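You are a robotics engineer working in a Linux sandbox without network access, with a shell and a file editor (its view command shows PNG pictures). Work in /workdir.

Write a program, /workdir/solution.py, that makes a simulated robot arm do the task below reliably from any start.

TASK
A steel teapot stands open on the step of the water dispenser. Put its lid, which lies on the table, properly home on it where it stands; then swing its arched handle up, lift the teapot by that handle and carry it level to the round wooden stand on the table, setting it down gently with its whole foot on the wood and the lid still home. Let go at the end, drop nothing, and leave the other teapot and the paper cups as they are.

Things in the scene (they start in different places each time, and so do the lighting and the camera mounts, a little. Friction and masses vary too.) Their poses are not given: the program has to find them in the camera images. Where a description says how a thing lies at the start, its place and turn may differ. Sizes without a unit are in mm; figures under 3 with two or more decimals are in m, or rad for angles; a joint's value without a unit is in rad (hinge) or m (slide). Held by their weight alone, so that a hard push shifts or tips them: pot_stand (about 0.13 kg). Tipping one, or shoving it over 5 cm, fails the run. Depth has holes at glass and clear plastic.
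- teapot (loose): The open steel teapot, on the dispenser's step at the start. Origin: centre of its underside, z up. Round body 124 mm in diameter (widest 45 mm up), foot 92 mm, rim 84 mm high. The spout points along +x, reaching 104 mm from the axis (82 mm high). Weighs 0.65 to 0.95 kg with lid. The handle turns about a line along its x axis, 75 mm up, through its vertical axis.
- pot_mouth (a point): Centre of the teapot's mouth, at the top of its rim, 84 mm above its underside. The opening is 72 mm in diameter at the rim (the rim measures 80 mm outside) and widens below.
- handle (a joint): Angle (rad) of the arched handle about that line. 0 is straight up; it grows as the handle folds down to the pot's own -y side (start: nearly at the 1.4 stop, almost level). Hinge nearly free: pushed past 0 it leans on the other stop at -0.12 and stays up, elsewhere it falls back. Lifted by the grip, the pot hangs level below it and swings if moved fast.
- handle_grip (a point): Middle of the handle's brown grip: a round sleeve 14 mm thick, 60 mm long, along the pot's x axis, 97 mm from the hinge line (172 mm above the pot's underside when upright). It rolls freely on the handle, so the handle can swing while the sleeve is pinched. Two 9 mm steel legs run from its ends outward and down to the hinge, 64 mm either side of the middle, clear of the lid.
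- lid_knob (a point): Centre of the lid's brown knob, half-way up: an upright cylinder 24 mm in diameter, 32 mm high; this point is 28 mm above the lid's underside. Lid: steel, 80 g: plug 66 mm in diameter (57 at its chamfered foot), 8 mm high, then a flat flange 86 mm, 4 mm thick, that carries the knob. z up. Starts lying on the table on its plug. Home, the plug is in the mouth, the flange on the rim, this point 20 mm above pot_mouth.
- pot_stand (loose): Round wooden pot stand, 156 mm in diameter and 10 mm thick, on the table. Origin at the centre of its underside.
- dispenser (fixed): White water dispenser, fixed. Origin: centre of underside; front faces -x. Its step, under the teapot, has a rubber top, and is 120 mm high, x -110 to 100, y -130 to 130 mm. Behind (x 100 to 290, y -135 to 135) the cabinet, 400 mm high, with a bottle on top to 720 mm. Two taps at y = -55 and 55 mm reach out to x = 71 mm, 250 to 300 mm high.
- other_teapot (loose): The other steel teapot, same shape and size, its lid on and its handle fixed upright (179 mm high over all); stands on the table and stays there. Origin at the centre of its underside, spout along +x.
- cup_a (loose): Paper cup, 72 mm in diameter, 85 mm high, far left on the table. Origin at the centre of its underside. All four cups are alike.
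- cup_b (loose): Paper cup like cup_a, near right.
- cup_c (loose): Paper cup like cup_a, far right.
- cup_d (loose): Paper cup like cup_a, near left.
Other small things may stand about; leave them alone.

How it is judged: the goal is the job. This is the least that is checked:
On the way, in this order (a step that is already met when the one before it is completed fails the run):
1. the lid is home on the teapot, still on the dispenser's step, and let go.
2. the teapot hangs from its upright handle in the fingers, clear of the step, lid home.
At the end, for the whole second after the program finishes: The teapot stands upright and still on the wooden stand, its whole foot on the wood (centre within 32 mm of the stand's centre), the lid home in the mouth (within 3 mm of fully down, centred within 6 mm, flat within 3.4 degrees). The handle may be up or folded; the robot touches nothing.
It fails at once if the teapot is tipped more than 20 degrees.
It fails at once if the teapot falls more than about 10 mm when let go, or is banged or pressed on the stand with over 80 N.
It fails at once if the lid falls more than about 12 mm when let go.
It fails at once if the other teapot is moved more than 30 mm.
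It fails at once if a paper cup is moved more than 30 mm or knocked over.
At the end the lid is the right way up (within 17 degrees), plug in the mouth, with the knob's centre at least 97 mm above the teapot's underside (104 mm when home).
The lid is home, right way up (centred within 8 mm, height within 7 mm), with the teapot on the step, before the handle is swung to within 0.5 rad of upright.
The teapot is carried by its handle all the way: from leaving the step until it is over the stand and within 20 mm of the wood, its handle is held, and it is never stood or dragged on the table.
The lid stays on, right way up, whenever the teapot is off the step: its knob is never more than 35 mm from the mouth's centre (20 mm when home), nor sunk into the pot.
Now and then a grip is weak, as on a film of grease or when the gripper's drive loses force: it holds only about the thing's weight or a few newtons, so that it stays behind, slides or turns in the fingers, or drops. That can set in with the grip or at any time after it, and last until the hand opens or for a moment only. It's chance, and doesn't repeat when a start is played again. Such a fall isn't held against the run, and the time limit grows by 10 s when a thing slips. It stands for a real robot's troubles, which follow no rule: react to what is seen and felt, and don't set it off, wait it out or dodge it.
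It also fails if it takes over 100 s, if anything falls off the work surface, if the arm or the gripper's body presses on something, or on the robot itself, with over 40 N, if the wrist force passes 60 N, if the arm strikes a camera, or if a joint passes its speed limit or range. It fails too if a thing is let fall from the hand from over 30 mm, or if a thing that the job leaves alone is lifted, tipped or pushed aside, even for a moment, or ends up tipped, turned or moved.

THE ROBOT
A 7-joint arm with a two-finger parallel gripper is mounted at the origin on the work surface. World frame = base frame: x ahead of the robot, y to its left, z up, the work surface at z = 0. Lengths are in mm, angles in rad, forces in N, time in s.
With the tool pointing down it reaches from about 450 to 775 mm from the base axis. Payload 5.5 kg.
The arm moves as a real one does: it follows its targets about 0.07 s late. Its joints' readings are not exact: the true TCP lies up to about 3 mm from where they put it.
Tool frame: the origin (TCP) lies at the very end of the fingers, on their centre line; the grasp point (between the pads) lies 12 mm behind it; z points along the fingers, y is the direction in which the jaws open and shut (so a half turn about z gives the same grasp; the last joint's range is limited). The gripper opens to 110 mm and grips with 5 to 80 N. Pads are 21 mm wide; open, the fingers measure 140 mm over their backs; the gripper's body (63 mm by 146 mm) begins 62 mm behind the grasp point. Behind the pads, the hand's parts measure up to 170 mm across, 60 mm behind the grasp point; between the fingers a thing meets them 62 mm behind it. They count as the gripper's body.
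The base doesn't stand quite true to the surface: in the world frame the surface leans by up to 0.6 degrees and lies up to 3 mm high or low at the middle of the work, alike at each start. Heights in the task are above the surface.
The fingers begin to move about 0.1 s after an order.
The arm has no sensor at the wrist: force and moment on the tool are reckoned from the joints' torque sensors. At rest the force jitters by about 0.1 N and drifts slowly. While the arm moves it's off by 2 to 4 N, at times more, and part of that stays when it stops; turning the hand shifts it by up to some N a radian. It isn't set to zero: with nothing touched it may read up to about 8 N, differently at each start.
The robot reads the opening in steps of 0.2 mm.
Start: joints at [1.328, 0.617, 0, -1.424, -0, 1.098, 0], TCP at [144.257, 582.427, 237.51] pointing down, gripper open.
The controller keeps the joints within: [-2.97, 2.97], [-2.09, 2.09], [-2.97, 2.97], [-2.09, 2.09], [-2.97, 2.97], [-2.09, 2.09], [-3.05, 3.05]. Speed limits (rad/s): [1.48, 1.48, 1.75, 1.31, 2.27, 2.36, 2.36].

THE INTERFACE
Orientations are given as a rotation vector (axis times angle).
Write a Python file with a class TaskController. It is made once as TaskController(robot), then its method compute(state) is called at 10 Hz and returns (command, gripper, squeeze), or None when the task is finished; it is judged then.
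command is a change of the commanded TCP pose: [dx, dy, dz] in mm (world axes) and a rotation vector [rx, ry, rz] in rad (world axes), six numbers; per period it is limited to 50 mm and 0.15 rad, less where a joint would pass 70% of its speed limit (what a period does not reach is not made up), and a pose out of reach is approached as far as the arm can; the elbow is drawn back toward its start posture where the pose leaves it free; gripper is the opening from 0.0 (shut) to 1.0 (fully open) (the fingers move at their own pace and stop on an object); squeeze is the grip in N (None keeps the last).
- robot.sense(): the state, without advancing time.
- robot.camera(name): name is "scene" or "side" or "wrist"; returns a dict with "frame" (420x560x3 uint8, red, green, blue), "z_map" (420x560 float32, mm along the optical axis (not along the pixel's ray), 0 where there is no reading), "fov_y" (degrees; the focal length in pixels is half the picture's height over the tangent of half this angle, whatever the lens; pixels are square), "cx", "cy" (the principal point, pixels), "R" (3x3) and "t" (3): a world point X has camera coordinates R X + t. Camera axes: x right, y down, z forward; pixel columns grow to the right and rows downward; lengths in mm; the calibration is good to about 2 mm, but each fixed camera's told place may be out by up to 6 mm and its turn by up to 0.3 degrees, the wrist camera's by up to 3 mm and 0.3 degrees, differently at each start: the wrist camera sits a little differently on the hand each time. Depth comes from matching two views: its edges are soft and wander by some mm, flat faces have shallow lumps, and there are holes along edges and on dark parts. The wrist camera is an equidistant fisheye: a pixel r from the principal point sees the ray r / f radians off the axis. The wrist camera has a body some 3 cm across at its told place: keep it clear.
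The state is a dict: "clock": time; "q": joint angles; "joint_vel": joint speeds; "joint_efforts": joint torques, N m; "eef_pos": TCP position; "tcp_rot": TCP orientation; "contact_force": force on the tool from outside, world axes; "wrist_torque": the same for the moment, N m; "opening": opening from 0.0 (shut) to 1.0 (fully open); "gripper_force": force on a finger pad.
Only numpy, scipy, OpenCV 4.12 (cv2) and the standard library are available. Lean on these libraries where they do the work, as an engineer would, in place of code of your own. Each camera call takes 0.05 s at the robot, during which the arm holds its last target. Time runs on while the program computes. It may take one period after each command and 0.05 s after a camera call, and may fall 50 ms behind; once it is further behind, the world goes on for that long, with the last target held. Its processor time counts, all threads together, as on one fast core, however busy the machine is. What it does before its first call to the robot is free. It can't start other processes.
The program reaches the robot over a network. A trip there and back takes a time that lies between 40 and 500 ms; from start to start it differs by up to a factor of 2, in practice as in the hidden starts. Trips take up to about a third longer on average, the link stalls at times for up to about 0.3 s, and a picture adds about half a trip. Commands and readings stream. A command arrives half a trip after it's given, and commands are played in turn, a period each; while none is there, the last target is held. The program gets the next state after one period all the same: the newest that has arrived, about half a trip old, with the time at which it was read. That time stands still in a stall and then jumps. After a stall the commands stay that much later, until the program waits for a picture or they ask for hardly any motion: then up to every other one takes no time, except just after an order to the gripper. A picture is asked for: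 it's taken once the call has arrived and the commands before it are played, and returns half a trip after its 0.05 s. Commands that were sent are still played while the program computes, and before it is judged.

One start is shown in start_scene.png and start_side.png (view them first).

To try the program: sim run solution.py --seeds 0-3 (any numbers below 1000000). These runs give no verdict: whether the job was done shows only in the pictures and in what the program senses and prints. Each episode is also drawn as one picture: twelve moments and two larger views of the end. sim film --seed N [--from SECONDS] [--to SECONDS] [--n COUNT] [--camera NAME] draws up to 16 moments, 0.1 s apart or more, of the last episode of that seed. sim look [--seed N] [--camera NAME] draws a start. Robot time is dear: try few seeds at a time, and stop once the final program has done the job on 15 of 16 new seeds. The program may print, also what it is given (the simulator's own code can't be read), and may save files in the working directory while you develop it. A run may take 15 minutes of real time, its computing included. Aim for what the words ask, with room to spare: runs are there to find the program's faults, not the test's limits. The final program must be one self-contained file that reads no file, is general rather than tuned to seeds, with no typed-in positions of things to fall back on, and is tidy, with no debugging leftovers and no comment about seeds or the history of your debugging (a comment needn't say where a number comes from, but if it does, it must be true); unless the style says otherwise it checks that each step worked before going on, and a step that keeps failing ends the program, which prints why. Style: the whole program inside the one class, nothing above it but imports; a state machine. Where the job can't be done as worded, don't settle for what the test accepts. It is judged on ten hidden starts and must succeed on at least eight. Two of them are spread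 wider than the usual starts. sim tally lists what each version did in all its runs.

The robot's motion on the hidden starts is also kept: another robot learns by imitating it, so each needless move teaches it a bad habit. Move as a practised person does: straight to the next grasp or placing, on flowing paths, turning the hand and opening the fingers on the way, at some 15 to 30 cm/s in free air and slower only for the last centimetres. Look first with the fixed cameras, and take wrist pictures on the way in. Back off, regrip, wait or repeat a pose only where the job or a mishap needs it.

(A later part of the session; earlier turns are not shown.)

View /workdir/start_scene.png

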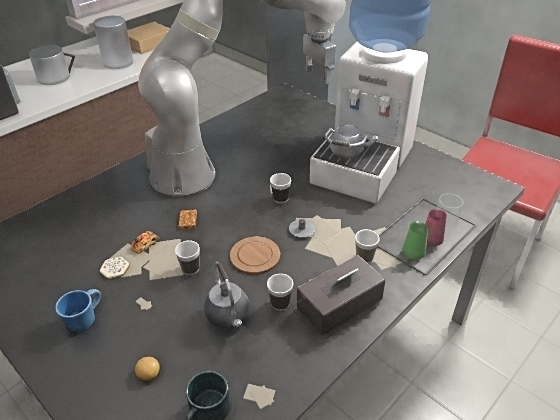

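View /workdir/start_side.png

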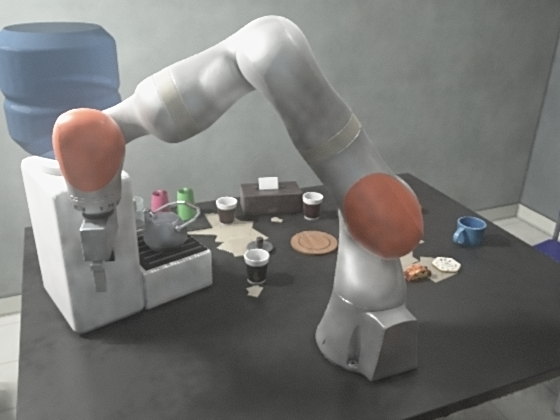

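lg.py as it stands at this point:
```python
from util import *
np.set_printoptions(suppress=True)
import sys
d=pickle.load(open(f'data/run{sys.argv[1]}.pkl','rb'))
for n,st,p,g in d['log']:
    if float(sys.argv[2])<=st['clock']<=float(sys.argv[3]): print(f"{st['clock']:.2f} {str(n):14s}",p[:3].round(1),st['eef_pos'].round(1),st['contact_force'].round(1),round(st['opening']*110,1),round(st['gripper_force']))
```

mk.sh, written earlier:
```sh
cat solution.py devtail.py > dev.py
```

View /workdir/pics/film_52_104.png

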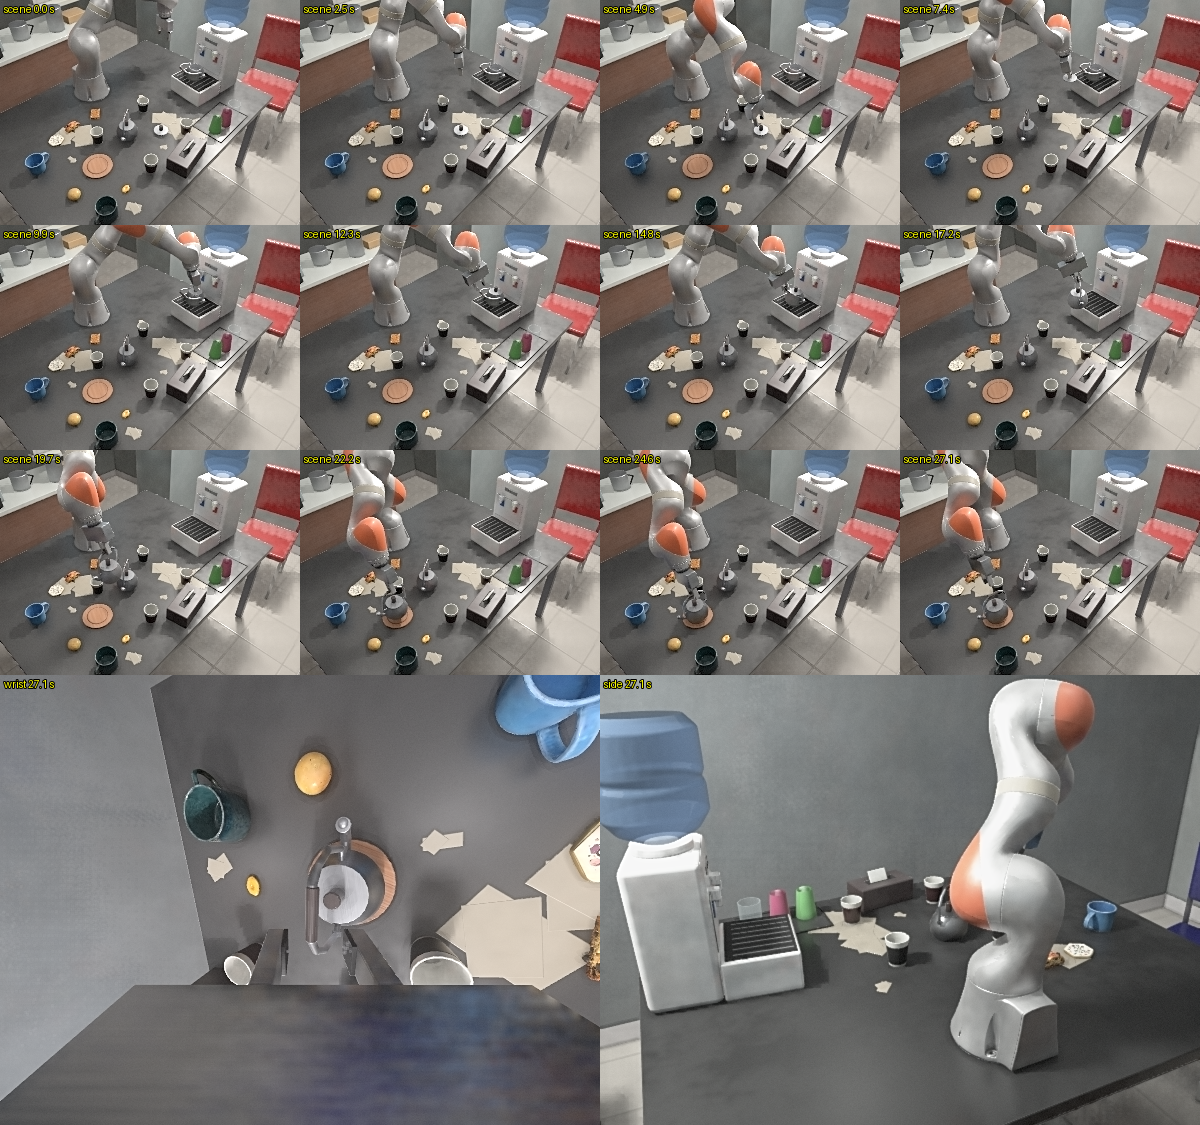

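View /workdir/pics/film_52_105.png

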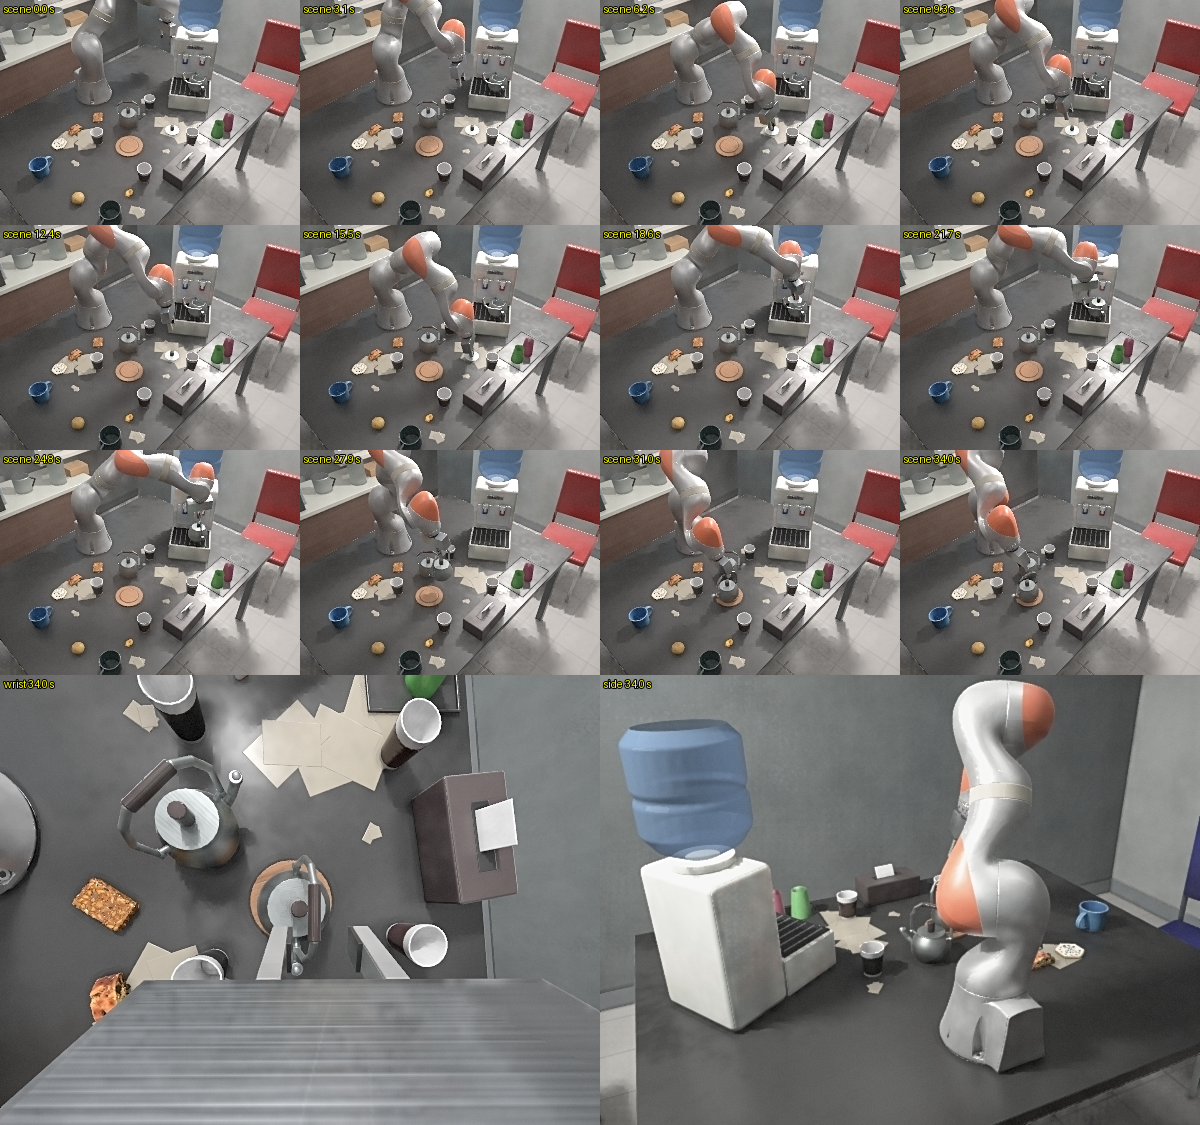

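```bash
cd /workdir; sim film --seed 105 --from 6.2 --to 12.2 --n 16 --camera wrist; sh mk.sh; sim run dev.py --seeds 104-105 | cut -c1-140 > o1; grep -E "^seed|peaks|slip|id |done" o1; id=$(grep -m1 " id " o1 | awk '{print $2}'); python3 - <<E
import pickle,numpy as np
d=pickle.load(open('data/run$id.pkl','rb')); F0=d['log'][0][1]['contact_force']
for n,st,p,g in d['log']:
    if np.linalg.norm(st['contact_force']-F0)>12: print(round(st['clock'],1),n,p.round(2),st['eef_pos'].round(1),(st['contact_force']-F0).round(1))
E
sed -n 1,28p o1
```

```text
picture: /workdir/pics/part_2_105.png
seed 104: ran (27.21 s, 0.96 s of it while the program computed)
  peaks (forces smoothed over 0.04 s; joint_speed as a share of its limit): {'wrist_N': 9.02, 'joint_speed': 0.44}
    0.0 ->look_at_lid cpu=0.50 F=[ 0.5 -2.2  2.3] w=110.0 g=0 n=31 clr=47 to [601.  19. 123.] [ 0.24  0.   -0.26]
       lid (array([ 2.3,  2.6, -2.2]), array([-0.2, -0.4]))
    5.7 ->seat_lid cpu=0.11 F=[-0.2 -2.9  3.1] w=23.5 g=14 n=22 clr=24 to [450. 378. 266.] [ 0.93  0.   -0.26]
       lid (array([-0.4,  0.4,  0.2]), array([ 0.1, -0.2]))
    8.1 ->release_lid cpu=0.12 F=[-0.7 -2.7  2.5] w=23.5 g=14 n=14 clr=-8 to [518. 462. 220.] [ 0.93  0.   -0.26]
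       lid (array([ 0.2,  0.6, -0.2]), array([-0.4, -0.4]))
       lid (array([ 0.7,  0.2, -0.4]), array([-0.1,  0.3]))
       lid (array([ 0.7, -0.2, -0.6]), array([-0.3, -0. ]))
    done: the teapot stands on the stand with its lid home
    id 20033_35 slant 0.6 shift [-18.   8.   0.]
seed 105: ran (24.68 s, 0.82 s of it while the program computed)
  peaks (forces smoothed over 0.04 s; joint_speed as a share of its limit): {'wrist_N': 8.47, 'joint_speed': 0.52}
    0.0 ->look_at_lid cpu=0.41 F=[1.  1.  1.7] w=110.0 g=0 n=33 clr=9 to [597.  92. 123.] [ 0.15  0.   -0.26]
       lid (array([ 1.6,  2.3, -1.9]), array([-0.1, -0.1]))
    5.8 ->seat_lid cpu=0.12 F=[ 1.3 -0.3  2.9] w=23.5 g=14 n=18 clr=25 to [525. 304. 266.] [ 1.22  0.   -0.26]
       lid (array([ 2.9, -0.3,  0.1]), array([ 0.1, -0.1]))
    7.7 ->release_lid cpu=0.19 F=[ 1.7 -1.6  2.8] w=23.5 g=14 n=14 clr=-8 to [563. 410. 220.] [ 1.22  0.   -0.26]
       lid (array([-1.2, -0.9, -0.1]), array([-0.2, -0.4]))
       lid (array([-0.1,  0.1, -0. ]), array([-0.5, -0. ]))
       lid (array([-2. ,  1.8, -3.3]), array([-0.2,  0.1]))
    done: the teapot stands on the stand with its lid home
    id 20033_12 slant -2.8 shift [ 3. -4.  0.]
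seed 104 drawn, picture: /workdir/pics/film_54_104.png
seed 105 drawn, picture: /workdir/pics/film_54_105.png
seed 104: ran (27.21 s, 0.96 s of it while the program computed)
  peaks (forces smoothed over 0.04 s; joint_speed as a share of its limit): {'wrist_N': 9.02, 'joint_speed': 0.44}
  printed:
    0.0 ->look_at_lid cpu=0.50 F=[ 0.5 -2.2  2.3] w=110.0 g=0 n=31 clr=47 to [601.  19. 123.] [ 0.24  0.   -0.26]
       lid (array([ 2.3,  2.6, -2.2]), array([-0.2, -0.4]))
    3.8 ->pinch_knob cpu=0.10 F=[ 0.3 -3.8  3.4] w=53.9 g=0 n=9 clr=38 to [608.  34.  23.] [ 0.24  0.   -0.26]
    5.7 ->seat_lid cpu=0.11 F=[-0.2 -2.9  3.1] w=23.5 g=14 n=22 clr=24 to [450. 378. 266.] [ 0.93  0.   -0.26]
       lid (array([-0.4,  0.4,  0.2]), array([ 0.1, -0.2]))
       pot (array([516. , 459.8, 121.2]), array([ 3.8, -2.3,  1.2]))
       handle True 340.1 1.4
    8.1 ->release_lid cpu=0.12 F=[-0.7 -2.7  2.5] w=23.5 g=14 n=14 clr=-8 to [518. 462. 220.] [ 0.93  0.   -0.26]
    10.4 ->look_at_handle cpu=0.10 F=[ 1.7 -2.2  3.9] w=37.9 g=0 n=18 clr=4 to [476. 348. 269.] [-0.35  0.39  0.  ]
       pot (array([515.2, 460.5, 120.8]), array([-0.9,  0.8, -0.4]))
       lid (array([ 0.2,  0.6, -0.2]), array([-0.4, -0.4]))
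       handle True 339.9 1.397
    12.3 ->pinch_sleeve cpu=0.16 F=[-0.4 -3.1  2.5] w=42.1 g=0 n=8 clr=9 to [484. 376. 199.] [-0.35  0.39  0.  ]
    14.2 ->carry_pot cpu=0.00 F=[0.2 0.9 3.4] w=13.1 g=40 n=11 clr=-14 to [517. 466. 281.] [-0.35  0.39  0.  ]
    15.4 ->lower_pot cpu=0.08 F=[ 0.5 -5.5  3.5] w=13.1 g=40 n=55 clr=3 to [ 531. -384.  205.] [-1.63  0.39  0.  ]
       pot (array([ 525.7, -383. ,   46.2]), array([-0.2,  0.8,  1.2]))
       lid (array([ 0.7,  0.2, -0.4]), array([-0.1,  0.3]))
    21.0 ->feel_stand cpu=0.13 F=[-0.5 -2.3 -4.6] w=13.1 g=40 n=15 clr=78 to [ 541. -385.  171.] [-1.63  0.39  0.  ]
    23.9 ->release_pot cpu=0.00 F=[-1.4 -0.5  3.9] w=13.1 g=40 
    24.6 ->search_pot cpu=0.00 F=[-1.  -0.9  2.8] w=33.3 g=0 n=6 clr=10 to [ 523. -384.  234.] [-1.63  0.39  0.  ]
       pot (array([ 535.5, -384. ,   11.4]), array([-0.5,  0. ,  0.1]))
       lid (array([ 0.7, -0.2, -0.6]), array([-0.3, -0. ]))
       handle True 266.2 -0.089
    done: the teapot stands on the stand with its lid home
    25.3 ->None cpu=0.21 F=[-1.4 -1.8  1.8] w=42.1 g=0
```

View /workdir/pics/part_2_105.png

```bash
cd /workdir; python3 lg.py 20033_35 9.2 10.5; python3 lg.py 20033_35 14 16;  python3 lg.py 20033_35 22.5 24.7
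```

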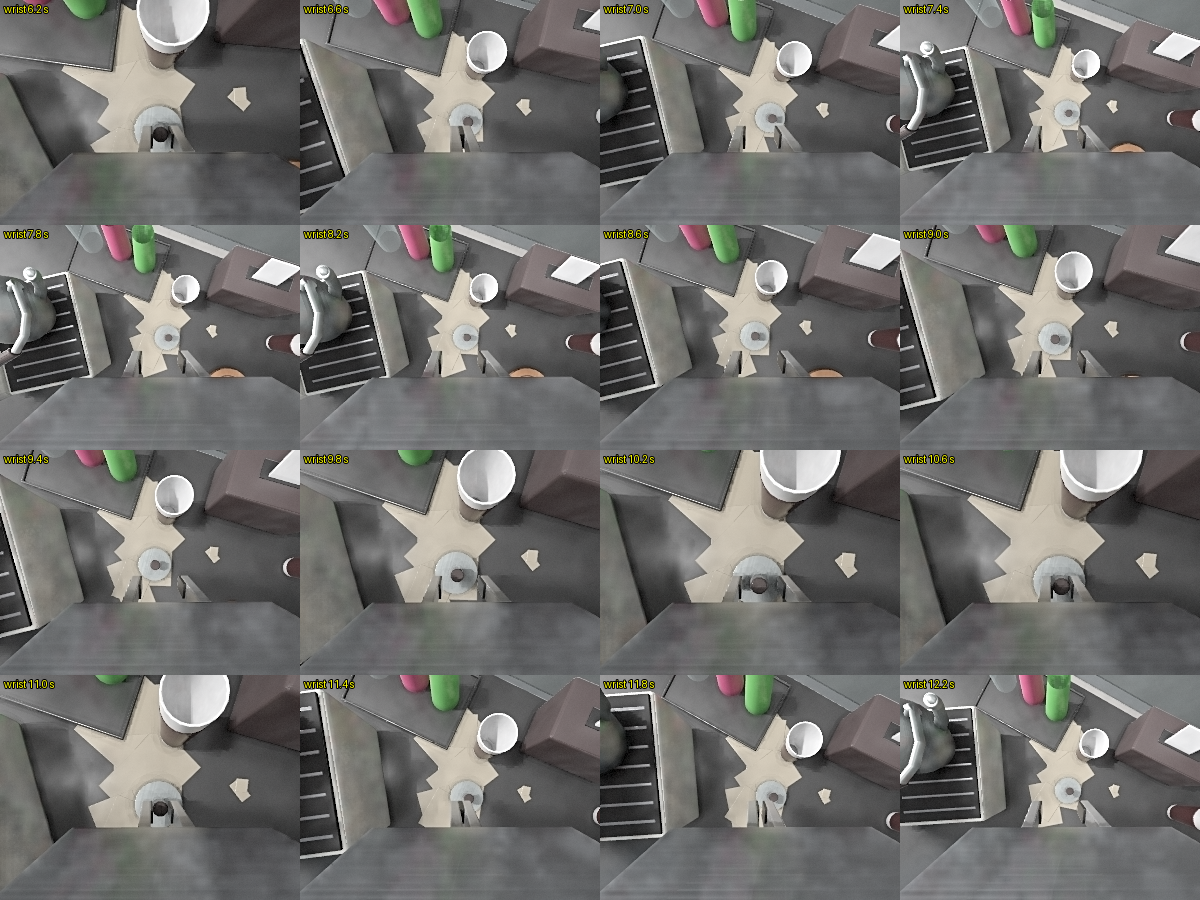

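```text
9.21 release_lid    [511.5 453.6 242. ] [477.9 412.2 255.8] [-0.2 -4.4  2.2] 23.5 14
9.31 release_lid    [516.1 459.2 237.1] [487.4 423.8 252.4] [-1.4 -3.9  1.7] 23.5 14
9.41 release_lid    [517.8 461.4 231.6] [497.  435.6 248.8] [-0.3 -4.1  1.8] 23.5 14
9.51 release_lid    [518.1 461.8 227.3] [505.9 446.6 245. ] [-1.  -4.2  1.6] 23.5 14
9.61 release_lid    [518.2 461.8 224.1] [512.6 454.9 240.8] [-0.9 -3.   2.3] 23.5 14
9.72 release_lid    [518.2 461.8 221.9] [516.7 459.9 235.4] [ 0.3 -3.4  2.4] 23.5 14
9.81 release_lid    [518.2 461.8 220.7] [517.9 461.4 230.6] [ 1.2 -2.6  2.4] 23.5 14
9.91 release_lid    [518.2 461.8 219.9] [518.2 461.7 226.5] [-0.  -3.1  3.2] 23.5 14
10.01 release_lid    [518.2 461.8 219.9] [518.2 461.8 223.6] [-0.4 -2.2  2.8] 23.5 14
10.09 release_lid    [518.2 461.8 219.9] [518.2 461.8 221.9] [ 0.5 -2.3  2.9] 23.5 14
10.21 release_lid    [518.2 461.8 219.9] [518.2 461.8 220.5] [ 1.8 -2.5  2.5] 23.5 14
10.31 release_lid    [518.2 461.8 219.9] [518.2 461.8 219.9] [ 1.2 -2.3  3.1] 23.5 14
10.42 look_at_handle [517.8 461.3 223. ] [518.3 461.8 220. ] [ 1.7 -2.2  3.9] 37.9 0
10.50 look_at_handle [516.8 459.9 230.7] [518.3 461.8 220. ] [ 1.7 -2.3  4. ] 41.4 0
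14.07 pinch_sleeve   [484.2 375.8 199.4] [484.2 375.8 199.3] [-0.1 -2.3  4.5] 25.1 0
14.19 carry_pot      [484.4 376.3 202.1] [484.3 376.  199.4] [0.2 0.9 3.4] 13.1 40
14.28 carry_pot      [485.1 378.2 210.2] [484.2 376.  199.4] [-0.   1.   3.5] 13.1 40
14.38 carry_pot      [486.7 382.6 222.8] [484.3 376.  199.4] [0.1 1.  3.4] 13.1 40
14.48 carry_pot      [489.1 389.1 235.5] [484.2 376.1 200.2] [0.4 0.1 0.9] 13.1 40
14.56 carry_pot      [492.1 397.3 247. ] [484.3 376.6 202.6] [ 2.1  0.2 -1.5] 13.1 40
14.69 carry_pot      [495.6 406.9 257.2] [485.6 379.8 214.3] [-0.5  0.2 -3. ] 13.1 40
14.78 carry_pot      [499.6 417.9 265.7] [487.3 384.4 225.8] [-0.2 -1.9 -1. ] 13.1 40
14.88 carry_pot      [504.  429.9 272.4] [489.9 391.2 238.2] [-1.9 -5.6  0.3] 13.1 40
14.98 carry_pot      [508.6 442.7 277.2] [493.  399.7 249.4] [-2.2 -7.   3.1] 13.1 40
15.08 carry_pot      [513.2 455.1 279.8] [496.7 409.6 259.2] [-2.9 -8.2  4.8] 13.1 40
15.18 carry_pot      [516.  462.9 280.6] [500.9 420.8 267.4] [-1.6 -7.4  8. ] 13.1 40
15.28 carry_pot      [517.  465.5 280.6] [505.4 433.  273.8] [-1.5 -7.6  6.5] 13.1 40
15.38 lower_pot      [517.  465.5 281.4] [510.1 445.7 278. ] [ 0.5 -5.5  3.5] 13.1 40
15.48 lower_pot      [517.  465.5 283.1] [514.  456.9 280.2] [ 1.9 -3.2  5.9] 13.1 40
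15.58 lower_pot      [517.  465.5 286.9] [516.4 463.5 280.7] [ 1.5 -4.5  4.9] 13.1 40
15.68 lower_pot      [517.  465.4 293.2] [517.2 465.4 280.9] [ 0.2 -5.   1. ] 13.1 40
15.78 lower_pot      [517.  465.  302.3] [516.8 465.4 281.4] [-1.2 -4.2 -4.9] 13.1 40
15.88 lower_pot      [517.1 463.2 314.2] [516.7 465.3 283.6] [-1.4 -3.2 -6.9] 13.1 40
15.98 lower_pot      [517.2 456.5 327.6] [516.7 465.3 288. ] [-0.1 -2.9 -6.1] 13.1 40
22.57 feel_stand     [ 541.2 -384.9  173.8] [ 541.  -384.9  185.4] [-1.7 -1.8 -2.4] 13.1 40
22.67 feel_stand     [ 541.2 -384.9  172.5] [ 541.2 -384.9  181.2] [-0.2 -2.  -3.7] 13.1 40
22.77 feel_stand     [ 541.2 -384.9  171.8] [ 541.2 -384.9  177.6] [-1.4 -2.2 -4.9] 13.1 40
22.85 feel_stand     [ 541.2 -384.9  171.3] [ 541.2 -384.9  175.5] [-1.8 -1.8 -3.9] 13.1 40
22.97 feel_stand     [ 541.2 -384.9  171.1] [ 541.2 -384.9  173.4] [-1.  -0.7 -3.7] 13.1 40
23.07 feel_stand     [ 541.2 -384.9  171. ] [ 541.2 -384.9  172.3] [-1.4 -1.3 -4.4] 13.1 40
23.17 feel_stand     [ 541.2 -384.9  170.7] [ 541.2 -384.9  171.6] [-0.7 -2.2 -4.3] 13.1 40
23.26 feel_stand     [ 541.2 -384.9  170.5] [ 541.2 -384.9  171.3] [-0.8 -1.4 -3.6] 13.1 40
23.37 feel_stand     [ 541.2 -384.9  170.2] [ 541.2 -384.9  171. ] [-1.1 -1.7 -3.4] 13.1 40
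23.47 feel_stand     [ 541.2 -384.9  170. ] [ 541.2 -384.9  170.9] [-1.  -1.6 -3.7] 13.1 40
23.57 feel_stand     [ 541.2 -384.9  169.7] [ 541.2 -384.9  170.7] [-1.4 -1.2 -4.5] 13.1 40
23.67 feel_stand     [ 541.2 -384.9  169.5] [ 541.2 -384.9  170.4] [-0.7 -1.7 -4.5] 13.1 40
23.74 feel_stand     [ 541.2 -384.9  169.2] [ 541.3 -384.9  170.3] [-0.5 -1.2 -1. ] 13.1 40
23.87 release_pot    [ 543.5 -385.1  169.3] [ 541.4 -384.9  170.2] [-1.4 -0.5  3.9] 13.1 40
23.97 release_pot    [ 547.1 -385.3  169.5] [ 541.6 -385.   170.1] [-1.  -0.1  8. ] 13.1 40
24.04 release_pot    [ 549.3 -385.4  169.5] [ 541.7 -385.   170.1] [-1.3  0.3 10. ] 13.1 40
24.17 release_pot    [ 549.3 -385.4  169.5] [ 542.4 -385.1  170. ] [-2.9  0.2 11.6] 13.1 40
24.25 release_pot    [ 549.3 -385.4  169.5] [ 544.4 -385.2  170. ] [-2.8  0.4  9.1] 13.1 40
24.37 release_pot    [ 549.3 -385.4  169.5] [ 548.  -385.3  170. ] [-0.4 -0.4  4.8] 13.1 40
24.47 release_pot    [ 549.3 -385.4  169.5] [ 549.5 -385.4  169.9] [-1.7  0.9  2.4] 13.1 40
24.57 search_pot     [ 548.3 -385.4  172.2] [ 549.6 -385.6  169.9] [-1.  -0.9  2.8] 33.3 0
24.66 search_pot     [ 545.  -385.2  180.1] [ 549.6 -385.6  169.9] [-0.9 -0.9  2.9] 40.4 0
```

```bash
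cd /workdir; sim run solution.py --seeds 108-115 | grep -vE "printed|drawn"; sim tally | tail -8; python3 - <<'E'
import cv2,glob,numpy as np
T=[]
for s in range(100,116):
    f=sorted(glob.glob(f'pics/film_*_{s}.png'),key=lambda f:int(f.split('_')[1]))[0]; im=cv2.imread(f)
    a,b=im[0:225,0:300][60:,10:260],im[450:675,900:1200][60:,10:260]
    w=cv2.resize(im[675:1125,0:600][60:330,150:450],(183,165),interpolation=cv2.INTER_AREA)
    T.append(cv2.putText(np.hstack([b,np.clip(cv2.absdiff(a,b).astype(int)*3,0,255).astype(np.uint8),w]),str(s),(2,160),0,.5,(0,255,255),1))
T+=[T[0]*0]*2
cv2.imwrite('m.png',np.vstack([np.hstack(T[i:i+3]) for i in range(0,18,3)]))
E
```

View /workdir/m.png

```text
seed 108: ran (23.87 s, 0.66 s of it while the program computed)
  peaks (forces smoothed over 0.04 s; joint_speed as a share of its limit): {'wrist_N': 9.38, 'joint_speed': 0.49}
    done: the teapot stands on the stand with its lid home
seed 109: ran (25.51 s, 0.9 s of it while the program computed)
  peaks (forces smoothed over 0.04 s; joint_speed as a share of its limit): {'wrist_N': 8.21, 'joint_speed': 0.51}
    done: the teapot stands on the stand with its lid home
seed 110: ran (24.85 s, 0.95 s of it while the program computed)
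  peaks (forces smoothed over 0.04 s; joint_speed as a share of its limit): {'wrist_N': 10.48, 'joint_speed': 0.51}
    done: the teapot stands on the stand with its lid home
seed 111: ran (25.82 s, 0.73 s of it while the program computed)
  peaks (forces smoothed over 0.04 s; joint_speed as a share of its limit): {'wrist_N': 12.58, 'joint_speed': 0.54}
    done: the teapot stands on the stand with its lid home
seed 112: ran (26.12 s, 0.76 s of it while the program computed)
  peaks (forces smoothed over 0.04 s; joint_speed as a share of its limit): {'wrist_N': 10.35, 'joint_speed': 0.5}
    done: the teapot stands on the stand with its lid home
seed 113: ran (24.45 s, 0.75 s of it while the program computed)
  peaks (forces smoothed over 0.04 s; joint_speed as a share of its limit): {'wrist_N': 11.57, 'joint_speed': 0.48}
    done: the teapot stands on the stand with its lid home
seed 114: ran (25.4 s, 0.73 s of it while the program computed)
  peaks (forces smoothed over 0.04 s; joint_speed as a share of its limit): {'wrist_N': 8.97, 'joint_speed': 0.5}
    done: the teapot stands on the stand with its lid home
seed 115: ran (25.83 s, 0.84 s of it while the program computed)
  peaks (forces smoothed over 0.04 s; joint_speed as a share of its limit): {'wrist_N': 13.21, 'joint_speed': 0.54}
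    done: the teapot stands on the stand with its lid home
8 run
version 13, inj_11.py: 1 runs, on seeds 11; peak wrist force 28 N, highest fall 10 mm, largest shift of a thing to be left alone 0 mm
version 14, inj_13.py: 1 runs, on seeds 13; peak wrist force 9 N, highest fall 16 mm, largest shift of a thing to be left alone 0 mm
version 15, inj_12.py: 1 runs, on seeds 12; peak wrist force 26 N, highest fall 7 mm, largest shift of a thing to be left alone 0 mm
version 16, dev.py: 8 runs, on seeds 20-27; peak wrist force 11 N, highest fall 2 mm, largest shift of a thing to be left alone 0 mm
version 17, inj_29.py: 1 runs, on seeds 29; peak wrist force 12 N, highest fall 0 mm, largest shift of a thing to be left alone 0 mm
version 18, t1.py: 1 runs, on seeds 28; peak wrist force 11 N, highest fall 1 mm, largest shift of a thing to be left alone 0 mm
version 19, solution.py as it stands: 16 runs, on seeds 100-115; peak wrist force 26 N, highest fall 2 mm, largest shift of a thing to be left alone 0 mm
version 20, dev.py: 2 runs, on seeds 104-105; peak wrist force 9 N, highest fall 2 mm, largest shift of a thing to be left alone 0 mm
```

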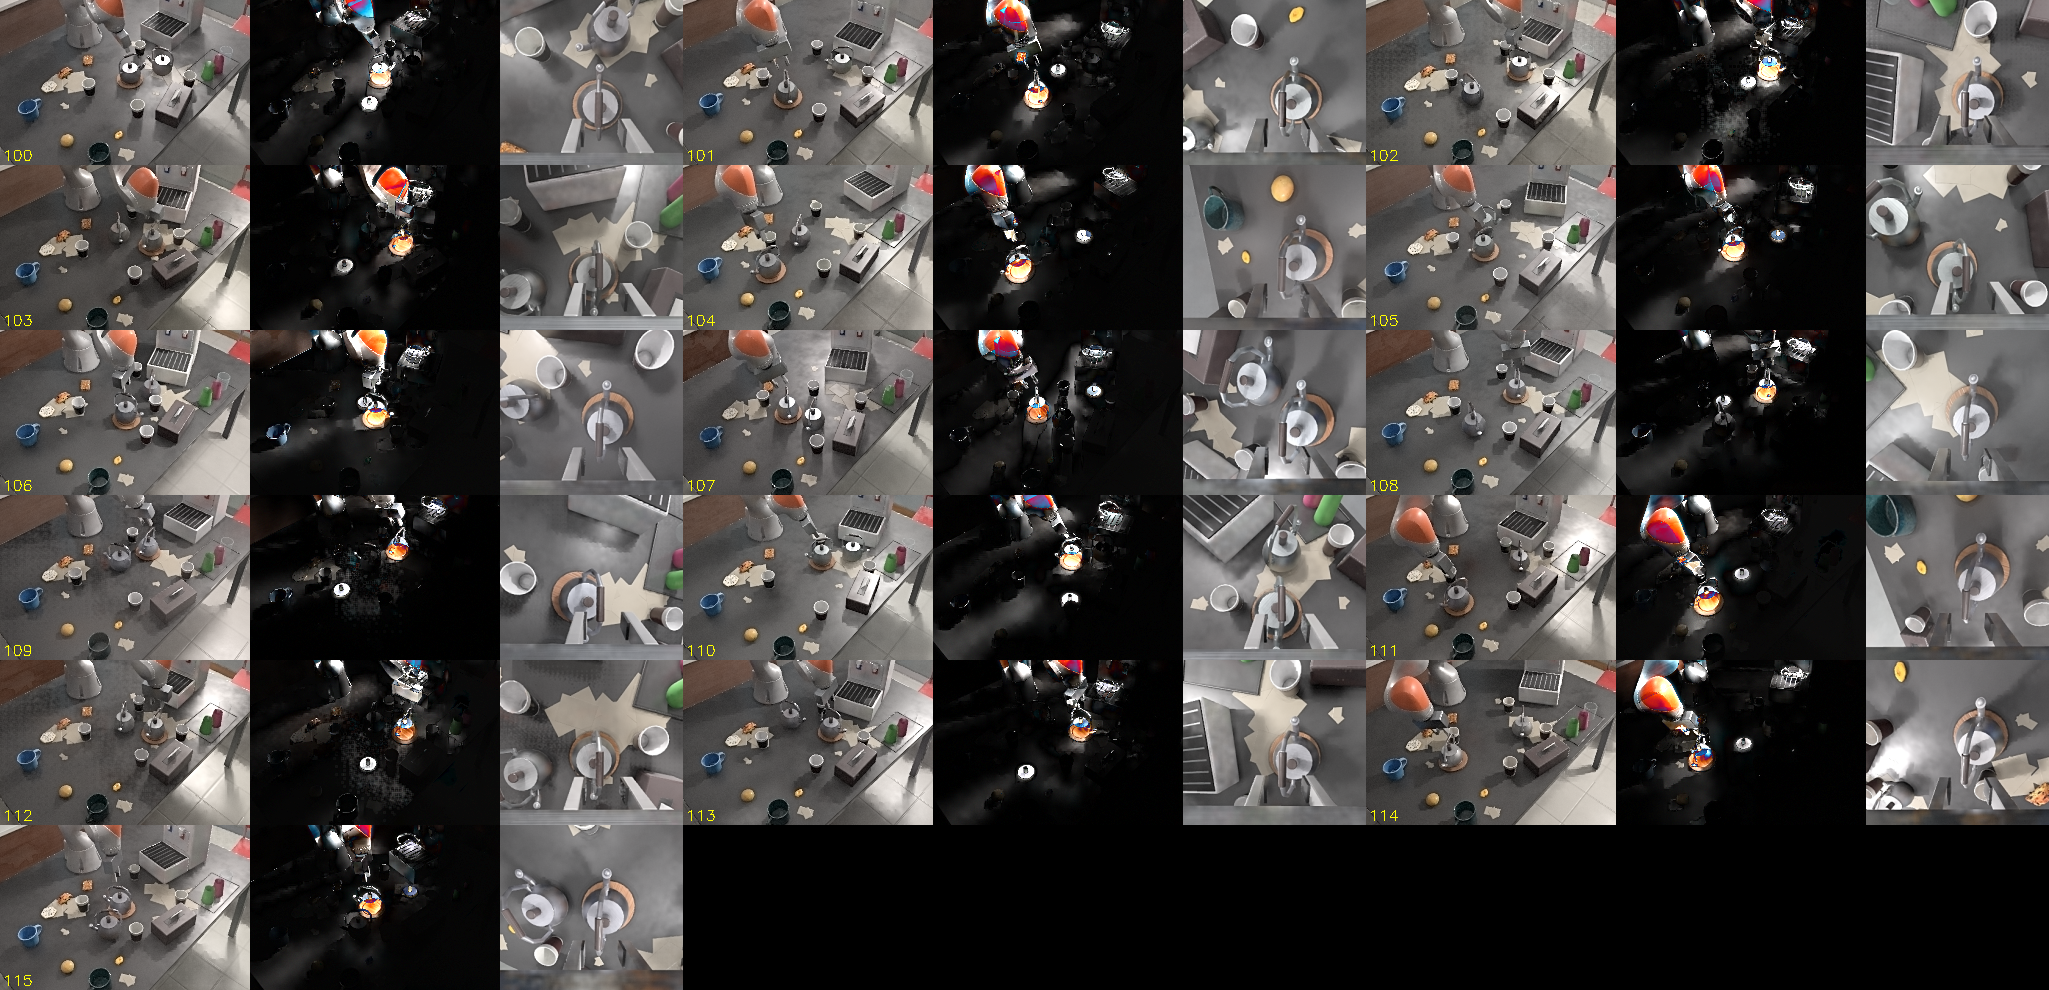

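```bash
cd /workdir; sim tally | cut -c1-200; mkdir -p dev; mv a[0-9]*.py cap.py dev.py devtail.py fx.py inj* lg.py m.png m2.png mk.sh o1 o2 o3 off.py probe.py show.py t1.py util.py data dev/; rm -rf __pycache__; ls; grep -nE "open\(|seed|pickle" solution.py
```

```text
versions 1-8: 27 runs
version 9, inj_11.py: 1 runs, on seeds 11; peak wrist force 0 N, highest fall 0 mm, largest shift of a thing to be left alone 0 mm
version 10, inj_11.py: 1 runs, on seeds 11; peak wrist force 66 N, highest fall 23 mm, largest shift of a thing to be left alone 0 mm
version 11, inj_10.py: 1 runs, on seeds 10; peak wrist force 10 N, highest fall 1 mm, largest shift of a thing to be left alone 0 mm
version 12, inj_9.py: 1 runs, on seeds 9; peak wrist force 9 N, highest fall 92 mm, largest shift of a thing to be left alone 0 mm
version 13, inj_11.py: 1 runs, on seeds 11; peak wrist force 28 N, highest fall 10 mm, largest shift of a thing to be left alone 0 mm
version 14, inj_13.py: 1 runs, on seeds 13; peak wrist force 9 N, highest fall 16 mm, largest shift of a thing to be left alone 0 mm
version 15, inj_12.py: 1 runs, on seeds 12; peak wrist force 26 N, highest fall 7 mm, largest shift of a thing to be left alone 0 mm
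version 16, dev.py: 8 runs, on seeds 20-27; peak wrist force 11 N, highest fall 2 mm, largest shift of a thing to be left alone 0 mm
version 17, inj_29.py: 1 runs, on seeds 29; peak wrist force 12 N, highest fall 0 mm, largest shift of a thing to be left alone 0 mm
version 18, t1.py: 1 runs, on seeds 28; peak wrist force 11 N, highest fall 1 mm, largest shift of a thing to be left alone 0 mm
version 19, solution.py as it stands: 16 runs, on seeds 100-115; peak wrist force 26 N, highest fall 2 mm, largest shift of a thing to be left alone 0 mm
version 20, dev.py: 2 runs, on seeds 104-105; peak wrist force 9 N, highest fall 2 mm, largest shift of a thing to be left alone 0 mm
dev
pics
solution.py
start_scene.png
start_side.png
```

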